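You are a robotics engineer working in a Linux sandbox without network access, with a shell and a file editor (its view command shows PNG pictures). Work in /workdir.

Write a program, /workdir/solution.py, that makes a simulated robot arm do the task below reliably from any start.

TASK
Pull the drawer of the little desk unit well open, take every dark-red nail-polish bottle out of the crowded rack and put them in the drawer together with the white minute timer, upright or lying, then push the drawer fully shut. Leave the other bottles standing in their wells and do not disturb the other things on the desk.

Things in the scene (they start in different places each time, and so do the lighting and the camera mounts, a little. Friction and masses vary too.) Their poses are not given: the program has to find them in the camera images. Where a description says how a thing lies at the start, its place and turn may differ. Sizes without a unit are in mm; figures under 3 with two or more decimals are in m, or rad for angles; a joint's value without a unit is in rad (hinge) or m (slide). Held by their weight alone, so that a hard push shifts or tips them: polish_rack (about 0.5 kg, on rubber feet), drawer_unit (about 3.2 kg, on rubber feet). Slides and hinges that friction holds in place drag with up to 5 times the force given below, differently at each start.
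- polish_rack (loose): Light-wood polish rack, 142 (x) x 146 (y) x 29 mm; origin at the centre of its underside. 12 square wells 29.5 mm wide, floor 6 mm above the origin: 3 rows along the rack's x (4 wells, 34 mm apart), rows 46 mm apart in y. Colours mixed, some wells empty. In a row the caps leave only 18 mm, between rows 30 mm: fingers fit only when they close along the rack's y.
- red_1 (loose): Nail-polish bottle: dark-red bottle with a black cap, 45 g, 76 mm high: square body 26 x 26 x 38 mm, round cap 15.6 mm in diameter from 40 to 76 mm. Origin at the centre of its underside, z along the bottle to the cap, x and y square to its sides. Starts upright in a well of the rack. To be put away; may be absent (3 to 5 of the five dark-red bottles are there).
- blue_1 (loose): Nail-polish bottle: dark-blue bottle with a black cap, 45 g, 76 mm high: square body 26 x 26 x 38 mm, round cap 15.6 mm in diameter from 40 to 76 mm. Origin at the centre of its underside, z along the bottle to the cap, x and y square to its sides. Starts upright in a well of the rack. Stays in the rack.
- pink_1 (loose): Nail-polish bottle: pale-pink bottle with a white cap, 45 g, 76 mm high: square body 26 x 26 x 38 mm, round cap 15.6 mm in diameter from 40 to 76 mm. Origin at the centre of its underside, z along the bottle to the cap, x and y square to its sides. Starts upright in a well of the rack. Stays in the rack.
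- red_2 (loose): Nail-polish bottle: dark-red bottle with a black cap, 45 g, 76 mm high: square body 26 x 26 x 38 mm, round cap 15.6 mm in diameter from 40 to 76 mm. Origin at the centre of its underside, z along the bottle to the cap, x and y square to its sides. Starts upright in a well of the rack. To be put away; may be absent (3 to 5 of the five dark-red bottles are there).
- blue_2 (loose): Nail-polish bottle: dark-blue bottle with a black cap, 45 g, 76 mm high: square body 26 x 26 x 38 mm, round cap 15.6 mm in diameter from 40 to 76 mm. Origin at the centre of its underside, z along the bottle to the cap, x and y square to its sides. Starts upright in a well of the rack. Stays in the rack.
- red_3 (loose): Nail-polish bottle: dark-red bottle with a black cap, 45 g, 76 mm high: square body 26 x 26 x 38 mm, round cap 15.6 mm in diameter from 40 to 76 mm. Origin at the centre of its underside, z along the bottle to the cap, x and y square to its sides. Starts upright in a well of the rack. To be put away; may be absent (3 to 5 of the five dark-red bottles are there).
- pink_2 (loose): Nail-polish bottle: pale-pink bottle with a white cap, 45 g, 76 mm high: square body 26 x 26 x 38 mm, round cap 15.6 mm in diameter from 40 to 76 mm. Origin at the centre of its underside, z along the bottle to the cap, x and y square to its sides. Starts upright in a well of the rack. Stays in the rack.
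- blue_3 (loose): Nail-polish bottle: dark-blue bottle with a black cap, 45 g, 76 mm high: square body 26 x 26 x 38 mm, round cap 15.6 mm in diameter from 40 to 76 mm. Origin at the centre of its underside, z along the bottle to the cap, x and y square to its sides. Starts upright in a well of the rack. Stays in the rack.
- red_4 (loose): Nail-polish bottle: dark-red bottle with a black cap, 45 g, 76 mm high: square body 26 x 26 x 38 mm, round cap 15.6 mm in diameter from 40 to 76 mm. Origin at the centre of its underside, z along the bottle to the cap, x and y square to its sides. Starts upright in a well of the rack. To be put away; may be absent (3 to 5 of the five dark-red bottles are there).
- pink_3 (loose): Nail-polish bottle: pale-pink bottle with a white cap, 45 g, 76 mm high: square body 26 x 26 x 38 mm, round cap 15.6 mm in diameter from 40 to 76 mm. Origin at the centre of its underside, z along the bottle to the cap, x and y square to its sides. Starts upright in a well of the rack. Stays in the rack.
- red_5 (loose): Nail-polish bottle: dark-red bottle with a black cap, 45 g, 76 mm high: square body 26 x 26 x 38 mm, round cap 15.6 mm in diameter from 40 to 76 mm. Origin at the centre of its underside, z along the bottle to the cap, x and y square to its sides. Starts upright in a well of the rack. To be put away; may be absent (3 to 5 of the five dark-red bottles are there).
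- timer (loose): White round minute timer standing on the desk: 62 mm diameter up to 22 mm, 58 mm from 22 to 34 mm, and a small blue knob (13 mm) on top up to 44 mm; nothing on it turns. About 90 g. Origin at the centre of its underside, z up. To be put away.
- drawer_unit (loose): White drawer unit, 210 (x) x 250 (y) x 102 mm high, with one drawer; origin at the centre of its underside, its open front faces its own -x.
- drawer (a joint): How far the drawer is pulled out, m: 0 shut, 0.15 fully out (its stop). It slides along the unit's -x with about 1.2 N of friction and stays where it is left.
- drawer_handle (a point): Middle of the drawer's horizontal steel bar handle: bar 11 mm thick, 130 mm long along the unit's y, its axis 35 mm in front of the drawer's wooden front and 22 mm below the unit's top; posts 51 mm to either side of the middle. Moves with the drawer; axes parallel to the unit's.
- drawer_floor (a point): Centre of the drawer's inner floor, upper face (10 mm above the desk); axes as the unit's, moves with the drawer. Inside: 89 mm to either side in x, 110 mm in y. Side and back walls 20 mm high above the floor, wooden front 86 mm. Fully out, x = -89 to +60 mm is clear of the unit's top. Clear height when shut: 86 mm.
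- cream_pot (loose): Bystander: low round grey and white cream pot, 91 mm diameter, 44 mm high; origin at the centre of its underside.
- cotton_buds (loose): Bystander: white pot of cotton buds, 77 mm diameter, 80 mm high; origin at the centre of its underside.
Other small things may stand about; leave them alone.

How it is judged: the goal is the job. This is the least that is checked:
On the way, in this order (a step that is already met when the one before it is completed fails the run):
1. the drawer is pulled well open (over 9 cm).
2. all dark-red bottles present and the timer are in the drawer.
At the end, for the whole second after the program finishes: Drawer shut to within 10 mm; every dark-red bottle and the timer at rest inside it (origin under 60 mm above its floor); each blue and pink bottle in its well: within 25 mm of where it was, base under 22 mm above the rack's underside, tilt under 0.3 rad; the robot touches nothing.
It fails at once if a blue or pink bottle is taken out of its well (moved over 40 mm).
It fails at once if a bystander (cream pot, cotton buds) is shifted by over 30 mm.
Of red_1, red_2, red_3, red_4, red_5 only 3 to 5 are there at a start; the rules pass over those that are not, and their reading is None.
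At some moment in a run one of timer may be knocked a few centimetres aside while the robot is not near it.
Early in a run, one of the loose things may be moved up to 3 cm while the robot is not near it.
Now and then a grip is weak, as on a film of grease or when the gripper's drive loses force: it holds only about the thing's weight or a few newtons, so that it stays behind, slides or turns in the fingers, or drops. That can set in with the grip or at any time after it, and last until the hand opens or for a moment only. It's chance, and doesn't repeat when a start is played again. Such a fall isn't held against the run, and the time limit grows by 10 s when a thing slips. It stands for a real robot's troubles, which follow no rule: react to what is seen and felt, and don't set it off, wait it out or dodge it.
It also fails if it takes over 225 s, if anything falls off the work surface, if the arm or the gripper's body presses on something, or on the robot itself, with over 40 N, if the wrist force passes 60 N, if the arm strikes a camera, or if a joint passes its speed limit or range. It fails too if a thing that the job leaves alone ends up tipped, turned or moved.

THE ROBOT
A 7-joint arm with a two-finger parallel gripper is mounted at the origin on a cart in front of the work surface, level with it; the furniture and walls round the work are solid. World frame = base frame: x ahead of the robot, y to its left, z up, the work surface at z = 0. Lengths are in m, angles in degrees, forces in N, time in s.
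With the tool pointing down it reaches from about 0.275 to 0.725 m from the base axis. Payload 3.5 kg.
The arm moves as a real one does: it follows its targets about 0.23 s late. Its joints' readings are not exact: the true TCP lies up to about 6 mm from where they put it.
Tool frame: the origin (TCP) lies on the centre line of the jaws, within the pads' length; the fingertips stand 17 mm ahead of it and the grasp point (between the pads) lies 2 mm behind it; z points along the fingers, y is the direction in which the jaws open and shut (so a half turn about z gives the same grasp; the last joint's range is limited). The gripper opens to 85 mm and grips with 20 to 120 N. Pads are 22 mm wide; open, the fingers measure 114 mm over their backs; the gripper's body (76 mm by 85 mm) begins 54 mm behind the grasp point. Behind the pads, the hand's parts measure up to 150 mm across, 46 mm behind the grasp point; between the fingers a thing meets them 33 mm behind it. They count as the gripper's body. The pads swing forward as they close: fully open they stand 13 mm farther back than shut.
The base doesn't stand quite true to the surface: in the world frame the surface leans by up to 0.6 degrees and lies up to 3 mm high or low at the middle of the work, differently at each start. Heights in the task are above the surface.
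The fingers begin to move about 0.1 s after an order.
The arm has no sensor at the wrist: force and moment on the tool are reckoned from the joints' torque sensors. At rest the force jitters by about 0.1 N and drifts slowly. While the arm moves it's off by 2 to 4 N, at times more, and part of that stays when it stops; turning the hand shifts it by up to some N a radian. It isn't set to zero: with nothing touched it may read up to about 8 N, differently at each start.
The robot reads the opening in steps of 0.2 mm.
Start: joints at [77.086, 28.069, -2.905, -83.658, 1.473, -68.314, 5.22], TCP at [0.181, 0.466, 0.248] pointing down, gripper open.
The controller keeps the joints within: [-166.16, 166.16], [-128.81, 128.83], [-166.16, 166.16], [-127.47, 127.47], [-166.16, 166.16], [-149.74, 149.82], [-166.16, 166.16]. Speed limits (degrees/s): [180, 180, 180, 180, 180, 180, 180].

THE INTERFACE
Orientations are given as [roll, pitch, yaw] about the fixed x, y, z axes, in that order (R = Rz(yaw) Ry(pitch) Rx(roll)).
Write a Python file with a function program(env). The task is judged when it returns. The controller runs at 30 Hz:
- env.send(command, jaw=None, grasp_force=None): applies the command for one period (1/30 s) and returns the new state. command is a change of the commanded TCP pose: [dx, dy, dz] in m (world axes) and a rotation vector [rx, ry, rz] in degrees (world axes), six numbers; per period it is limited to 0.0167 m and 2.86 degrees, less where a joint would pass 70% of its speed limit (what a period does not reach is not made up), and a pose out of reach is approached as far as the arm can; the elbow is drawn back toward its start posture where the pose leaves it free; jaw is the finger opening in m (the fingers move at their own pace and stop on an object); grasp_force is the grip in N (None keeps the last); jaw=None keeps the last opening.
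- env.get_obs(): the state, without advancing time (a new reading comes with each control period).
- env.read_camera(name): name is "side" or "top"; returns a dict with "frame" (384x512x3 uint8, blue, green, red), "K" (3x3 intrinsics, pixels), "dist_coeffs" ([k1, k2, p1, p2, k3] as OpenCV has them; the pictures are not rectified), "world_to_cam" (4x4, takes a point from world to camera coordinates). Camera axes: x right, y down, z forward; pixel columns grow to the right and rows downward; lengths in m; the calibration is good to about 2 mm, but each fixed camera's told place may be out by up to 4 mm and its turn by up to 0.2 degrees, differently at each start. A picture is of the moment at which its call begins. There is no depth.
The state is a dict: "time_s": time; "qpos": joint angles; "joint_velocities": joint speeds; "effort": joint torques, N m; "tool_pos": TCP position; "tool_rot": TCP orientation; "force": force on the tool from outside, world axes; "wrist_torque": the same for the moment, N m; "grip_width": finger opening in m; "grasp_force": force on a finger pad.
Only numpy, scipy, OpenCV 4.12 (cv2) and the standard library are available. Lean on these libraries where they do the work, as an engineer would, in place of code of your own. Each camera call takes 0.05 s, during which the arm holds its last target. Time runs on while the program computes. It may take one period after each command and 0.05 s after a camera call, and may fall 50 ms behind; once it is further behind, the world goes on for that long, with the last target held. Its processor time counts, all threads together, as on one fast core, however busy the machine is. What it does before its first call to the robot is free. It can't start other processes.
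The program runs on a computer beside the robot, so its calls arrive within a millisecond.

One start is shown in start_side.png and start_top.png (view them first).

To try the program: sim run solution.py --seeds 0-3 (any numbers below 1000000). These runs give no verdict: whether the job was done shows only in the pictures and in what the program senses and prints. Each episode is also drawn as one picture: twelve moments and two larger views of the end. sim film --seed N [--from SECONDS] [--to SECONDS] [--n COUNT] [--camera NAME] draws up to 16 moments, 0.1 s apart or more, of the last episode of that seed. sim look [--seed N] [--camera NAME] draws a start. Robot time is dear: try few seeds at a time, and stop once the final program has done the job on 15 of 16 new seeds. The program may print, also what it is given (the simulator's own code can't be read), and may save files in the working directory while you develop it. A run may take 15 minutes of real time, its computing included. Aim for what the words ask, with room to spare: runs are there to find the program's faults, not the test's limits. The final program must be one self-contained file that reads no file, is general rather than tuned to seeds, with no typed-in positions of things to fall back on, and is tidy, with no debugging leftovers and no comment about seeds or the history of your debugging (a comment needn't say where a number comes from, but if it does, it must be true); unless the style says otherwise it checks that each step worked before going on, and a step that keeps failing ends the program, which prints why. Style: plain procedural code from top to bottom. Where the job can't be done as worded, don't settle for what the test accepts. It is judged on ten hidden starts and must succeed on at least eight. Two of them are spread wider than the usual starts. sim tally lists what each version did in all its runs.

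View /workdir/start_side.png

View /workdir/start_top.png

```bash
cd /workdir; ls -la; sim --help; sim run --help; sim look --help; sim film --help; nproc; python3 -c "import cv2,scipy,numpy,sys;print(sys.version,cv2.__version__,scipy.__version__,numpy.__version__)"; python3 -c "import matplotlib"
```

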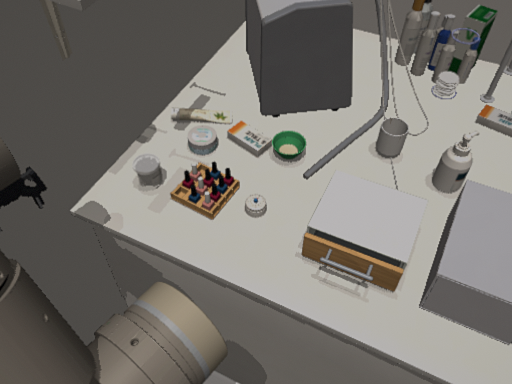

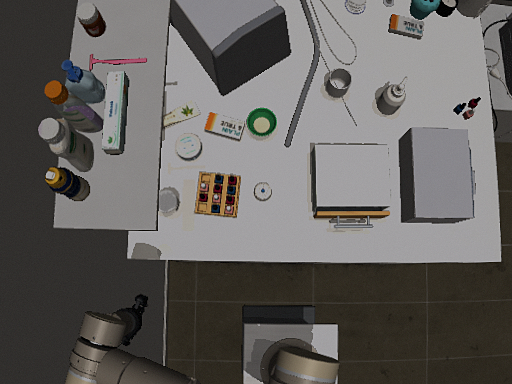

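```text
total 556
drwxr-xr-x  3 agent agent   4096 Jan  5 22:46 .
drwxr-xr-x 23 root  root    4096 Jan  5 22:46 ..
drwxr-xr-x  2 agent agent   4096 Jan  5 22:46 pics
-rw-r--r--  1 agent agent 244566 Jan  1  1970 start_side.png
-rw-r--r--  1 agent agent 307471 Jan  1  1970 start_top.png
usage: sim [-h] {run,look,film,tally} ...

positional arguments:
  {run,look,film,tally}

options:
  -h, --help            show this help message and exit
usage: sim run [-h] [--seeds SEEDS] [--film] program

positional arguments:
  program

options:
  -h, --help     show this help message and exit
  --seeds SEEDS
  --film
usage: sim look [-h] [--seed SEED] [--camera CAMERA]

options:
  -h, --help       show this help message and exit
  --seed SEED
  --camera CAMERA
usage: sim film [-h] [--seed SEED] [--from START] [--to STOP] [--n N]
                [--camera CAMERA]

options:
  -h, --help       show this help message and exit
  --seed SEED
  --from START
  --to STOP
  --n N
  --camera CAMERA
4
3.13.15 (main, Aug  5 2026, 12:25:43) [GCC 15.3.0] 4.12.0 1.16.1 2.3.5
Traceback (most recent call last):
  File "<string>", line 1, in <module>
    import matplotlib
ModuleNotFoundError: No module named 'matplotlib'
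```

```bash
cd /workdir; mkdir -p data; cat > cap.py <<'E'
import numpy as np, pickle, time, os
def program(env):
    d={n:[env.read_camera(n) for _ in range(3)] for n in ("side","top")}
    o=env.get_obs()
    tag=str(time.time_ns())
    print(tag,o)
    for n in d:
        c=d[n][0]; print(n,np.round(c["K"],2).tolist(),c["dist_coeffs"],np.round(np.linalg.inv(c["world_to_cam"]),3).tolist())
    pickle.dump(d,open("data/cap_%s.pkl"%tag,"wb"))
E
time sim run cap.py --seeds 0-3; ls data pics
```

```text
seed 0: ran (1.6 s)
  peaks (forces smoothed over 0.04 s; joint_speed as a share of its limit): {'wrist_N': 0.06, 'joint_speed': 0.0}
  printed:
    1799214136453315583 {'time_s': 0.3, 'qpos': array([ 77.08490851,  28.06969216,  -2.80460374, -83.65898835,
             1.5300157 , -68.31213842,   5.21959813]), 'joint_velocities': array([-0.04243909,  0.10799208,  0.00628   , -0.06391643,  0.00370777,
            0.04417361,  0.00527987]), 'effort': array([  0.80707888, -78.04790704,  -7.52299551,  27.11750559,
            -1.59370219,  -1.32252541,  -0.20317256]), 'tool_pos': array([0.18008395, 0.46655006, 0.24804611]), 'tool_rot': array([-1.79898654e+02,  1.55931062e-02,  6.88249108e+01]), 'force': array([ 2.55331019,  3.24391382, -5.79542583]), 'wrist_torque': array([ 0.39011943, -0.65721002, -0.22123737]), 'grasp_force': 0.0, 'grip_width': 0.085324}
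    side [[498.13, 0.0, 247.4], [0.0, 498.13, 197.19], [0.0, 0.0, 1.0]] [0.07321647 0.         0.         0.         0.        ] [[0.453, -0.685, 0.57, -0.193], [-0.891, -0.334, 0.307, -0.298], [-0.02, -0.647, -0.762, 1.082], [0.0, 0.0, 0.0, 1.0]]
    top [[498.73, 0.0, 259.57], [0.0, 498.73, 197.88], [0.0, 0.0, 1.0]] [-0.19766699  0.          0.          0.          0.        ] [[0.004, -0.986, 0.169, 0.298], [-1.0, -0.003, 0.004, 0.128], [-0.003, -0.169, -0.986, 1.688], [0.0, 0.0, 0.0, 1.0]]
seed 1: ran (1.6 s)
  peaks (forces smoothed over 0.04 s; joint_speed as a share of its limit): {'wrist_N': 0.06, 'joint_speed': 0.0}
  printed:
    1799214136441753804 {'time_s': 0.3, 'qpos': array([ 77.09095265,  28.06956703,  -2.80262183, -83.65869246,
             1.53082654, -68.3130435 ,   5.21968406]), 'joint_velocities': array([-0.02325314, -0.02730531, -0.05031234, -0.03832548,  0.0291487 ,
            0.12533571, -0.07016918]), 'effort': array([  0.45667844, -75.71661174,  -6.48047535,  29.2277319 ,
            -2.1285792 ,   1.00119786,  -0.22161882]), 'tool_pos': array([0.18001447, 0.46657663, 0.24804468]), 'tool_rot': array([-1.79897015e+02,  1.62794847e-02,  6.88323269e+01]), 'force': array([-3.70258540e-03, -4.48221609e+00, -1.54787665e+00]), 'wrist_torque': array([-0.22325945,  0.0676631 , -0.21845403]), 'grasp_force': 0.0, 'grip_width': 0.085324}
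    side [[498.13, 0.0, 247.4], [0.0, 498.13, 197.19], [0.0, 0.0, 1.0]] [0.07321647 0.         0.         0.         0.        ] [[0.458, -0.703, 0.544, -0.167], [-0.889, -0.356, 0.289, -0.286], [-0.009, -0.616, -0.788, 1.111], [0.0, 0.0, 0.0, 1.0]]
    top [[498.73, 0.0, 259.57], [0.0, 498.73, 197.88], [0.0, 0.0, 1.0]] [-0.19766699  0.          0.          0.          0.        ] [[-0.019, -0.99, 0.141, 0.314], [-1.0, 0.018, -0.007, 0.127], [0.004, -0.142, -0.99, 1.684], [0.0, 0.0, 0.0, 1.0]]
seed 2: ran (1.6 s)
  peaks (forces smoothed over 0.04 s; joint_speed as a share of its limit): {'wrist_N': 0.06, 'joint_speed': 0.0}
  printed:
    1799214136641582372 {'time_s': 0.3, 'qpos': array([ 77.08333935,  28.06978262,  -2.8050752 , -83.65898805,
             1.52979151, -68.31185185,   5.21955425]), 'joint_velocities': array([-9.40838683e-02, -6.99222844e-02,  5.02752556e-02, -1.36254844e-01,
            2.52990471e-02, -1.04612444e-04, -4.37912425e-03]), 'effort': array([ 1.71852333e-01, -7.81831130e+01, -7.91301865e+00,  2.89880812e+01,
           -2.79975700e+00,  3.21109458e-02, -8.55263213e-02]), 'tool_pos': array([0.18010196, 0.46654416, 0.24804634]), 'tool_rot': array([-1.79899068e+02,  1.53459057e-02,  6.88230517e+01]), 'force': array([-0.10587819, -1.14527162, -5.57768859]), 'wrist_torque': array([ 0.23515198,  0.36885807, -0.07470051]), 'grasp_force': 0.0, 'grip_width': 0.085324}
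    side [[498.13, 0.0, 247.4], [0.0, 498.13, 197.19], [0.0, 0.0, 1.0]] [0.07321647 0.         0.         0.         0.        ] [[0.481, -0.671, 0.565, -0.173], [-0.877, -0.353, 0.327, -0.301], [-0.02, -0.653, -0.757, 1.095], [0.0, 0.0, 0.0, 1.0]]
    top [[498.73, 0.0, 259.57], [0.0, 498.73, 197.88], [0.0, 0.0, 1.0]] [-0.19766699  0.          0.          0.          0.        ] [[-0.029, -0.986, 0.167, 0.281], [-0.999, 0.031, 0.009, 0.108], [-0.014, -0.167, -0.986, 1.707], [0.0, 0.0, 0.0, 1.0]]
seed 3: ran (1.6 s)
  peaks (forces smoothed over 0.04 s; joint_speed as a share of its limit): {'wrist_N': 0.06, 'joint_speed': 0.0}
  printed:
    1799214136808043529 {'time_s': 0.3, 'qpos': array([ 77.07799367,  28.06958632,  -2.80854629, -83.65886957,
             1.52909316, -68.31195808,   5.21970305]), 'joint_velocities': array([ 0.0395691 , -0.08496559,  0.02294612, -0.04166217,  0.1569185 ,
            0.00735619,  0.03151423]), 'effort': array([ 1.20400101e+00, -7.44875190e+01, -6.49510334e+00,  2.59822386e+01,
           -1.44259308e+00, -4.47867564e-01, -3.81917853e-02]), 'tool_pos': array([0.18017567, 0.46651079, 0.24805496]), 'tool_rot': array([-1.79901300e+02,  1.48456653e-02,  6.88147549e+01]), 'force': array([1.73216034, 0.8671229 , 1.8305702 ]), 'wrist_torque': array([ 0.11405908, -0.14001691, -0.04640225]), 'grasp_force': 0.0, 'grip_width': 0.085324}
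    side [[498.13, 0.0, 247.4], [0.0, 498.13, 197.19], [0.0, 0.0, 1.0]] [0.07321647 0.         0.         0.         0.        ] [[0.506, -0.645, 0.573, -0.205], [-0.862, -0.397, 0.316, -0.3], [0.024, -0.653, -0.757, 1.085], [0.0, 0.0, 0.0, 1.0]]
    top [[498.73, 0.0, 259.57], [0.0, 498.73, 197.88], [0.0, 0.0, 1.0]] [-0.19766699  0.          0.          0.          0.        ] [[-0.012, -0.986, 0.165, 0.283], [-1.0, 0.013, 0.005, 0.114], [-0.008, -0.165, -0.986, 1.699], [0.0, 0.0, 0.0, 1.0]]
4 run
data:
cap_1799214136441753804.pkl
cap_1799214136453315583.pkl
cap_1799214136641582372.pkl
cap_1799214136808043529.pkl

pics:

real	0m14.968s
user	0m0.045s
sys	0m0.000s
```

```bash
cd /workdir; rm data/*; sed -i 's/print(tag,o)/print("TAG",tag)/; /for n in d:/d; /c=d\[n\]/d' cap.py; sim run cap.py --seeds 0-23 > cap.log; python3 - <<'E'
import re,os,pickle,cv2,numpy as np
t=open('cap.log').read()
for s,g in re.findall(r'seed (\d+):.*?TAG (\d+)',t,re.S): os.rename(f'data/cap_{g}.pkl',f'data/s{s}.pkl')
for n,(x0,y0,x1,y1) in dict(top=(120,90,460,290),side=(90,100,490,335)).items():
  for k in range(2):
    ims=[cv2.resize(pickle.load(open(f'data/s{s}.pkl','rb'))[n][0]['frame'][y0:y1,x0:x1],(612,360),interpolation=cv2.INTER_CUBIC) for s in range(12*k,12*k+12)]
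    cv2.imwrite(f'pics/m_{n}{k}.png',np.vstack([np.hstack(ims[i:i+3]) for i in range(0,12,3)]))
d=pickle.load(open('data/s0.pkl','rb'))
print((d['top'][0]['frame'].astype(float)-d['top'][1]['frame']).std())
E
```

View /workdir/pics/m_top0.png

View /workdir/pics/m_side0.png

View /workdir/pics/m_top1.png

```text
2.4164200548522063
```

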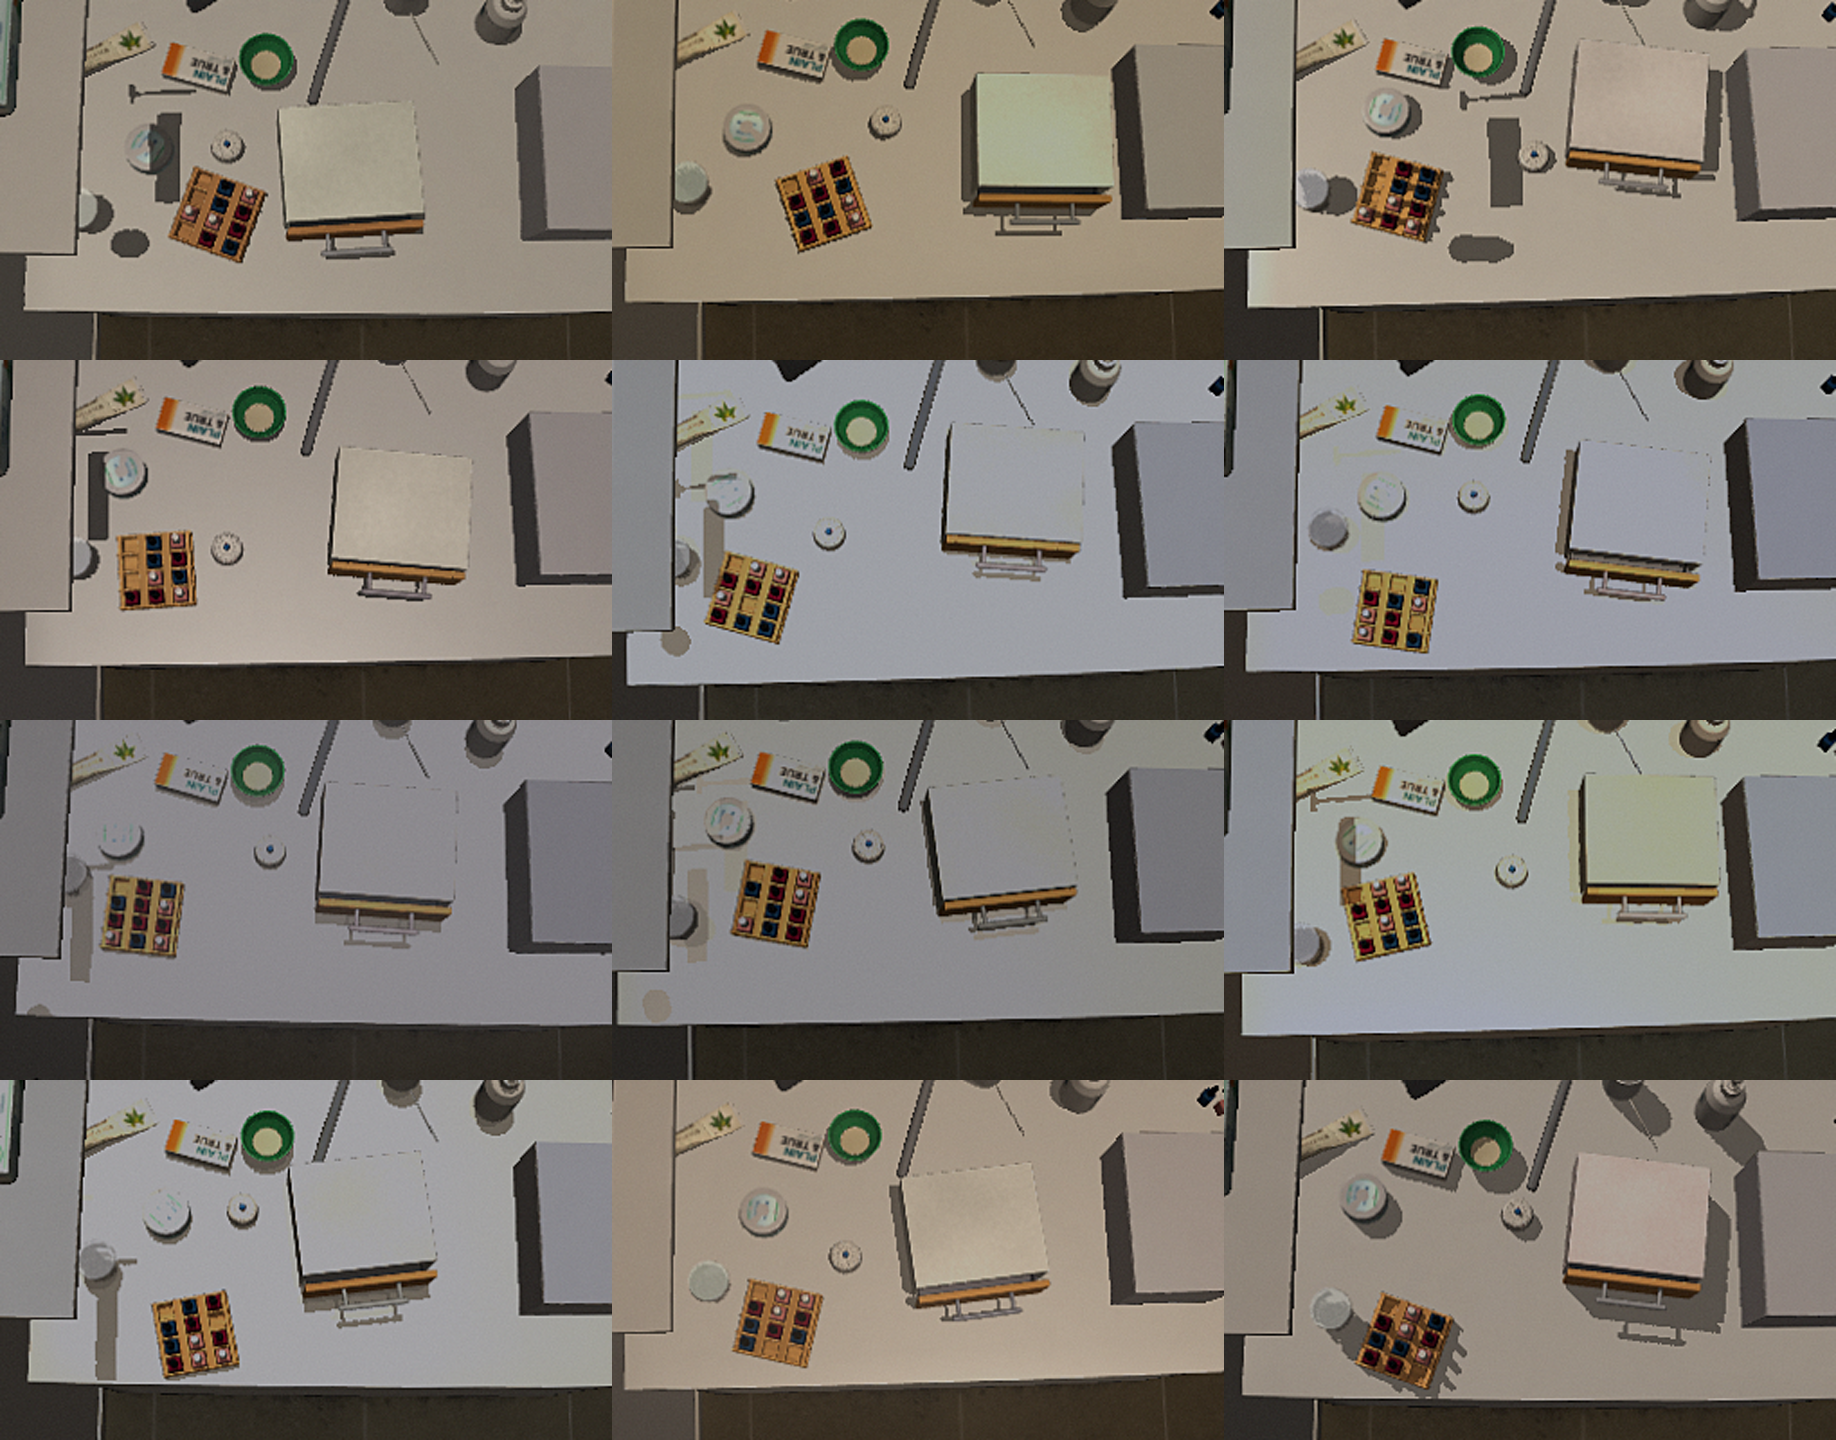

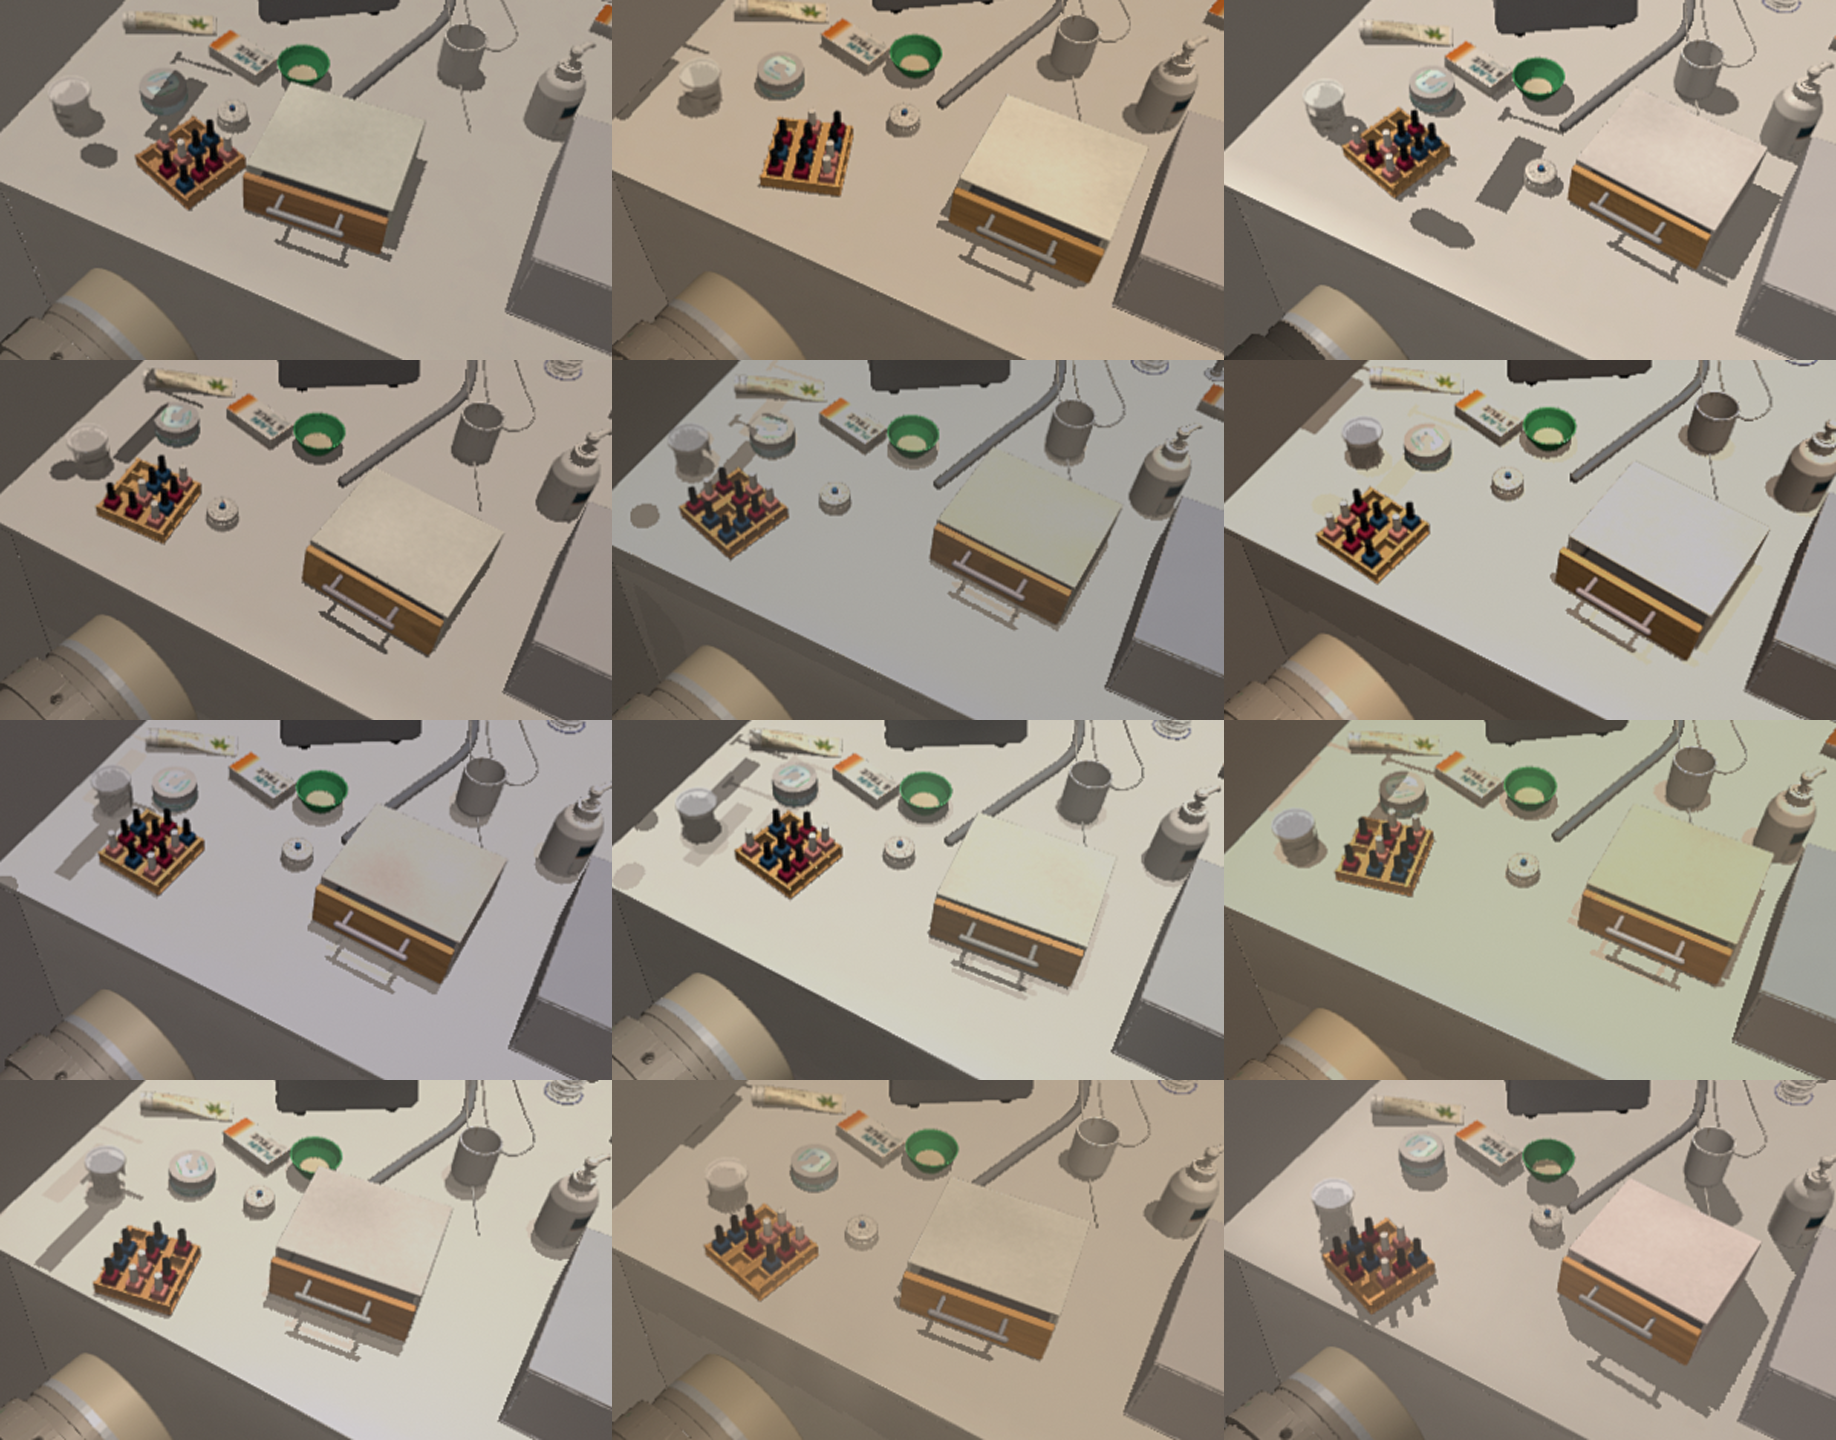

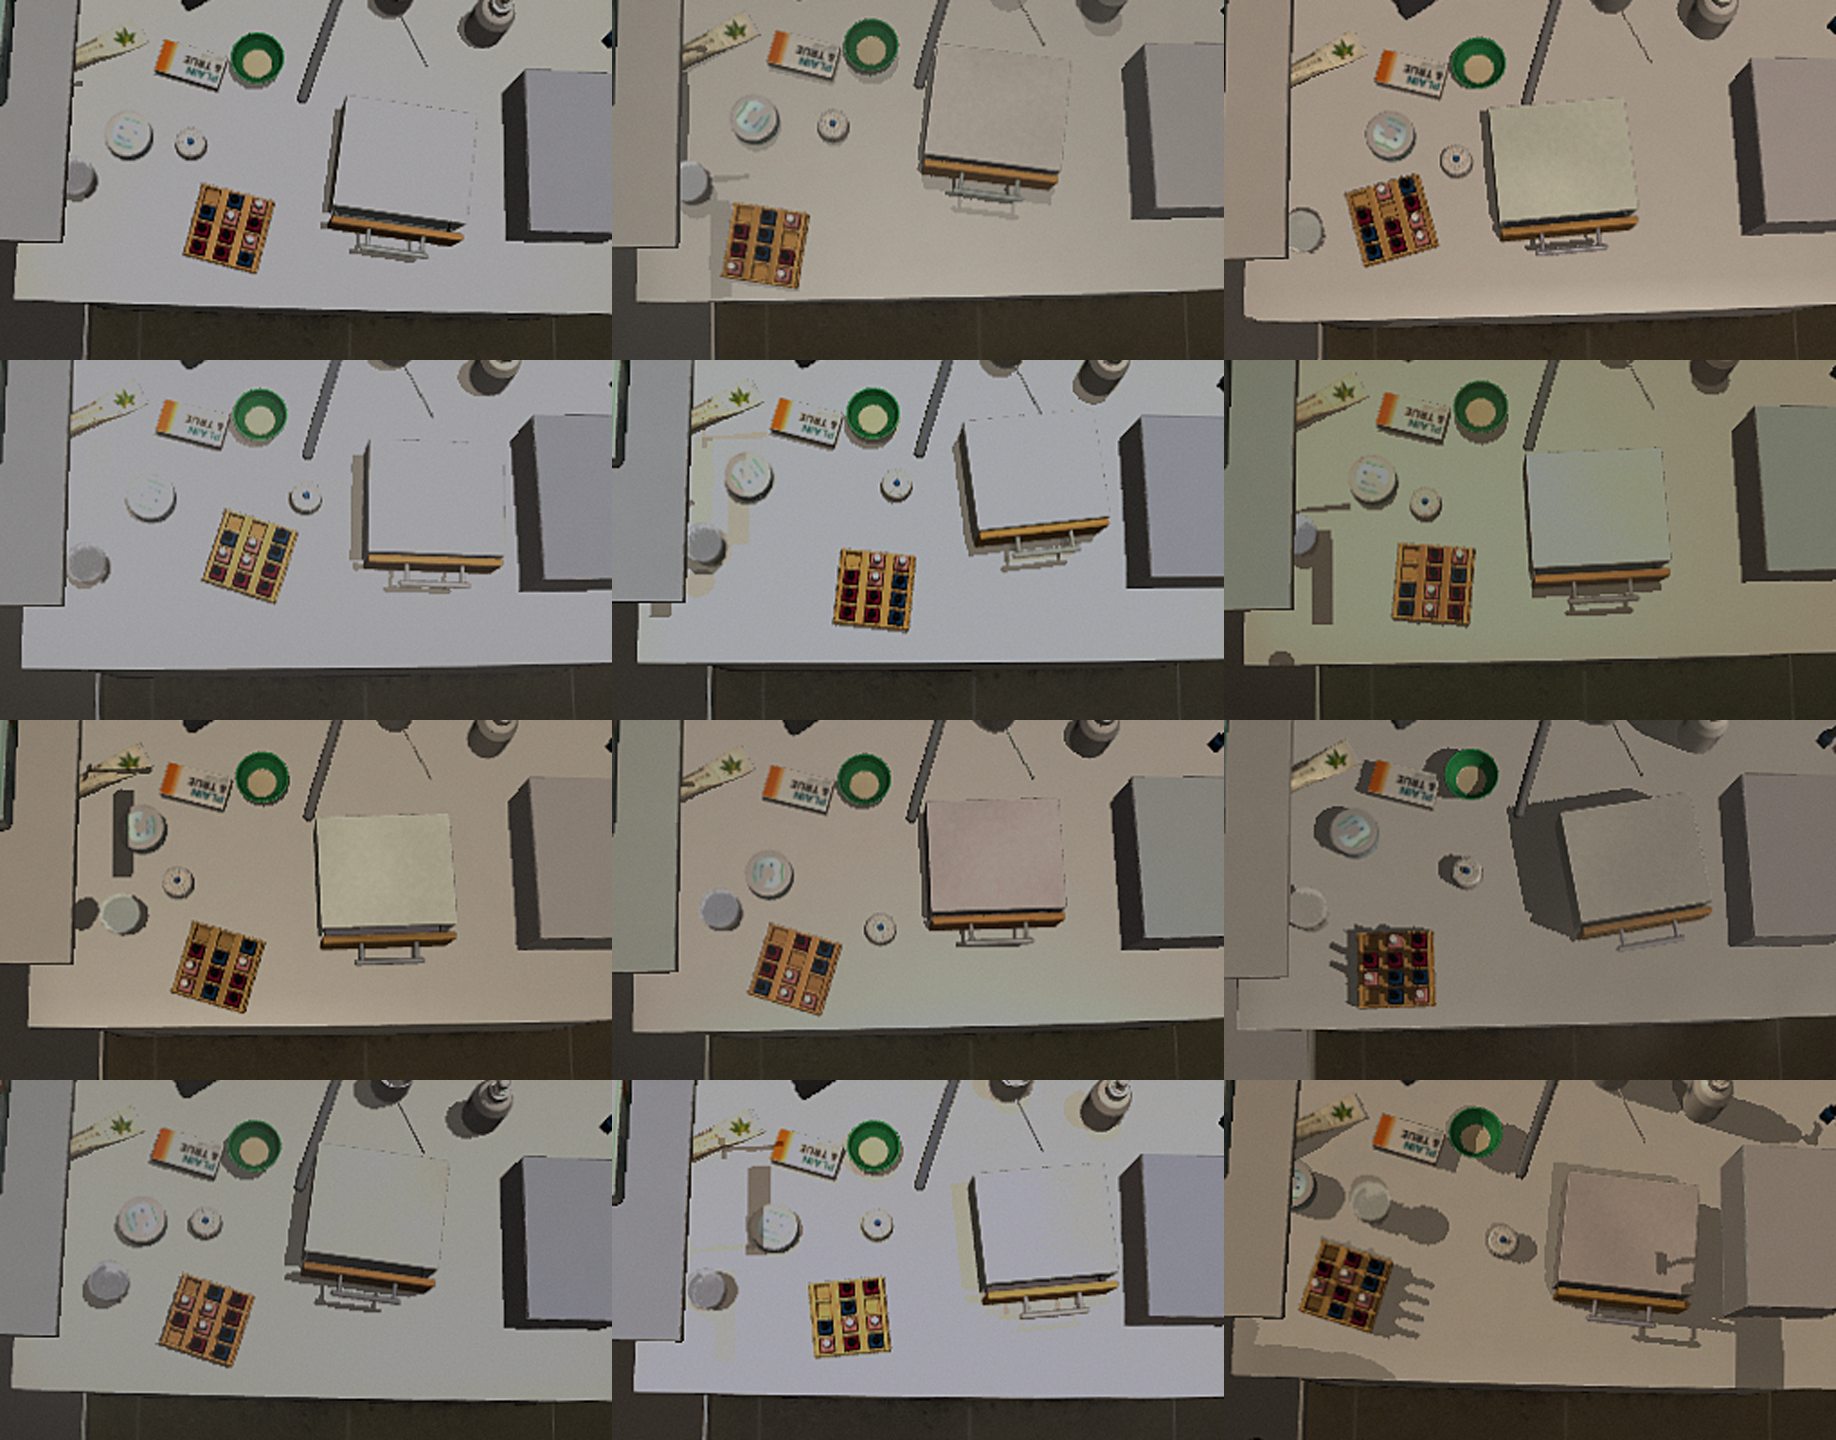

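```bash
cd /workdir; cat > u.py <<'E'
import pickle,cv2,numpy as np
def load(s): return pickle.load(open(f'data/s{s}.pkl','rb'))
def proj(c,P):
    T=np.array(c['world_to_cam']);return cv2.projectPoints(np.array(P,float).reshape(-1,3),cv2.Rodrigues(T[:3,:3])[0],T[:3,3],np.array(c['K']),np.array(c['dist_coeffs']))[0][:,0]
def ray(c,uv):
    T=np.linalg.inv(c['world_to_cam']);n=cv2.undistortPoints(np.array(uv,float).reshape(1,1,2),np.array(c['K']),np.array(c['dist_coeffs']))[0,0]
    return T[:3,3],T[:3,:3]@np.r_[n,1]
def onz(c,uv,z):
    o,d=ray(c,uv);return o+d*(z-o[2])/d[2]
E
python3 - <<'E'
from u import *
d=load(5)
a=cv2.resize(d['top'][0]['frame'][120:260,170:400],None,fx=7,fy=7,interpolation=cv2.INTER_NEAREST)
b=cv2.resize(d['side'][0]['frame'][150:310,135:457],None,fx=5,fy=5,interpolation=cv2.INTER_NEAREST)
cv2.imwrite('pics/z.png',np.vstack([a,b]))
cv2.imwrite('pics/full.png',cv2.resize(np.vstack([np.hstack([load(s)[n][0]['frame'] for n in('top','side')]) for s in (1,23)]),None,fx=1.8,fy=1.8))
E
sim look --seed 1; sim look --seed 1 --camera foo
```

View /workdir/pics/z.png

View /workdir/pics/full.png

```text
picture: /workdir/pics/look_1.png
refused: cameras: side, top
```

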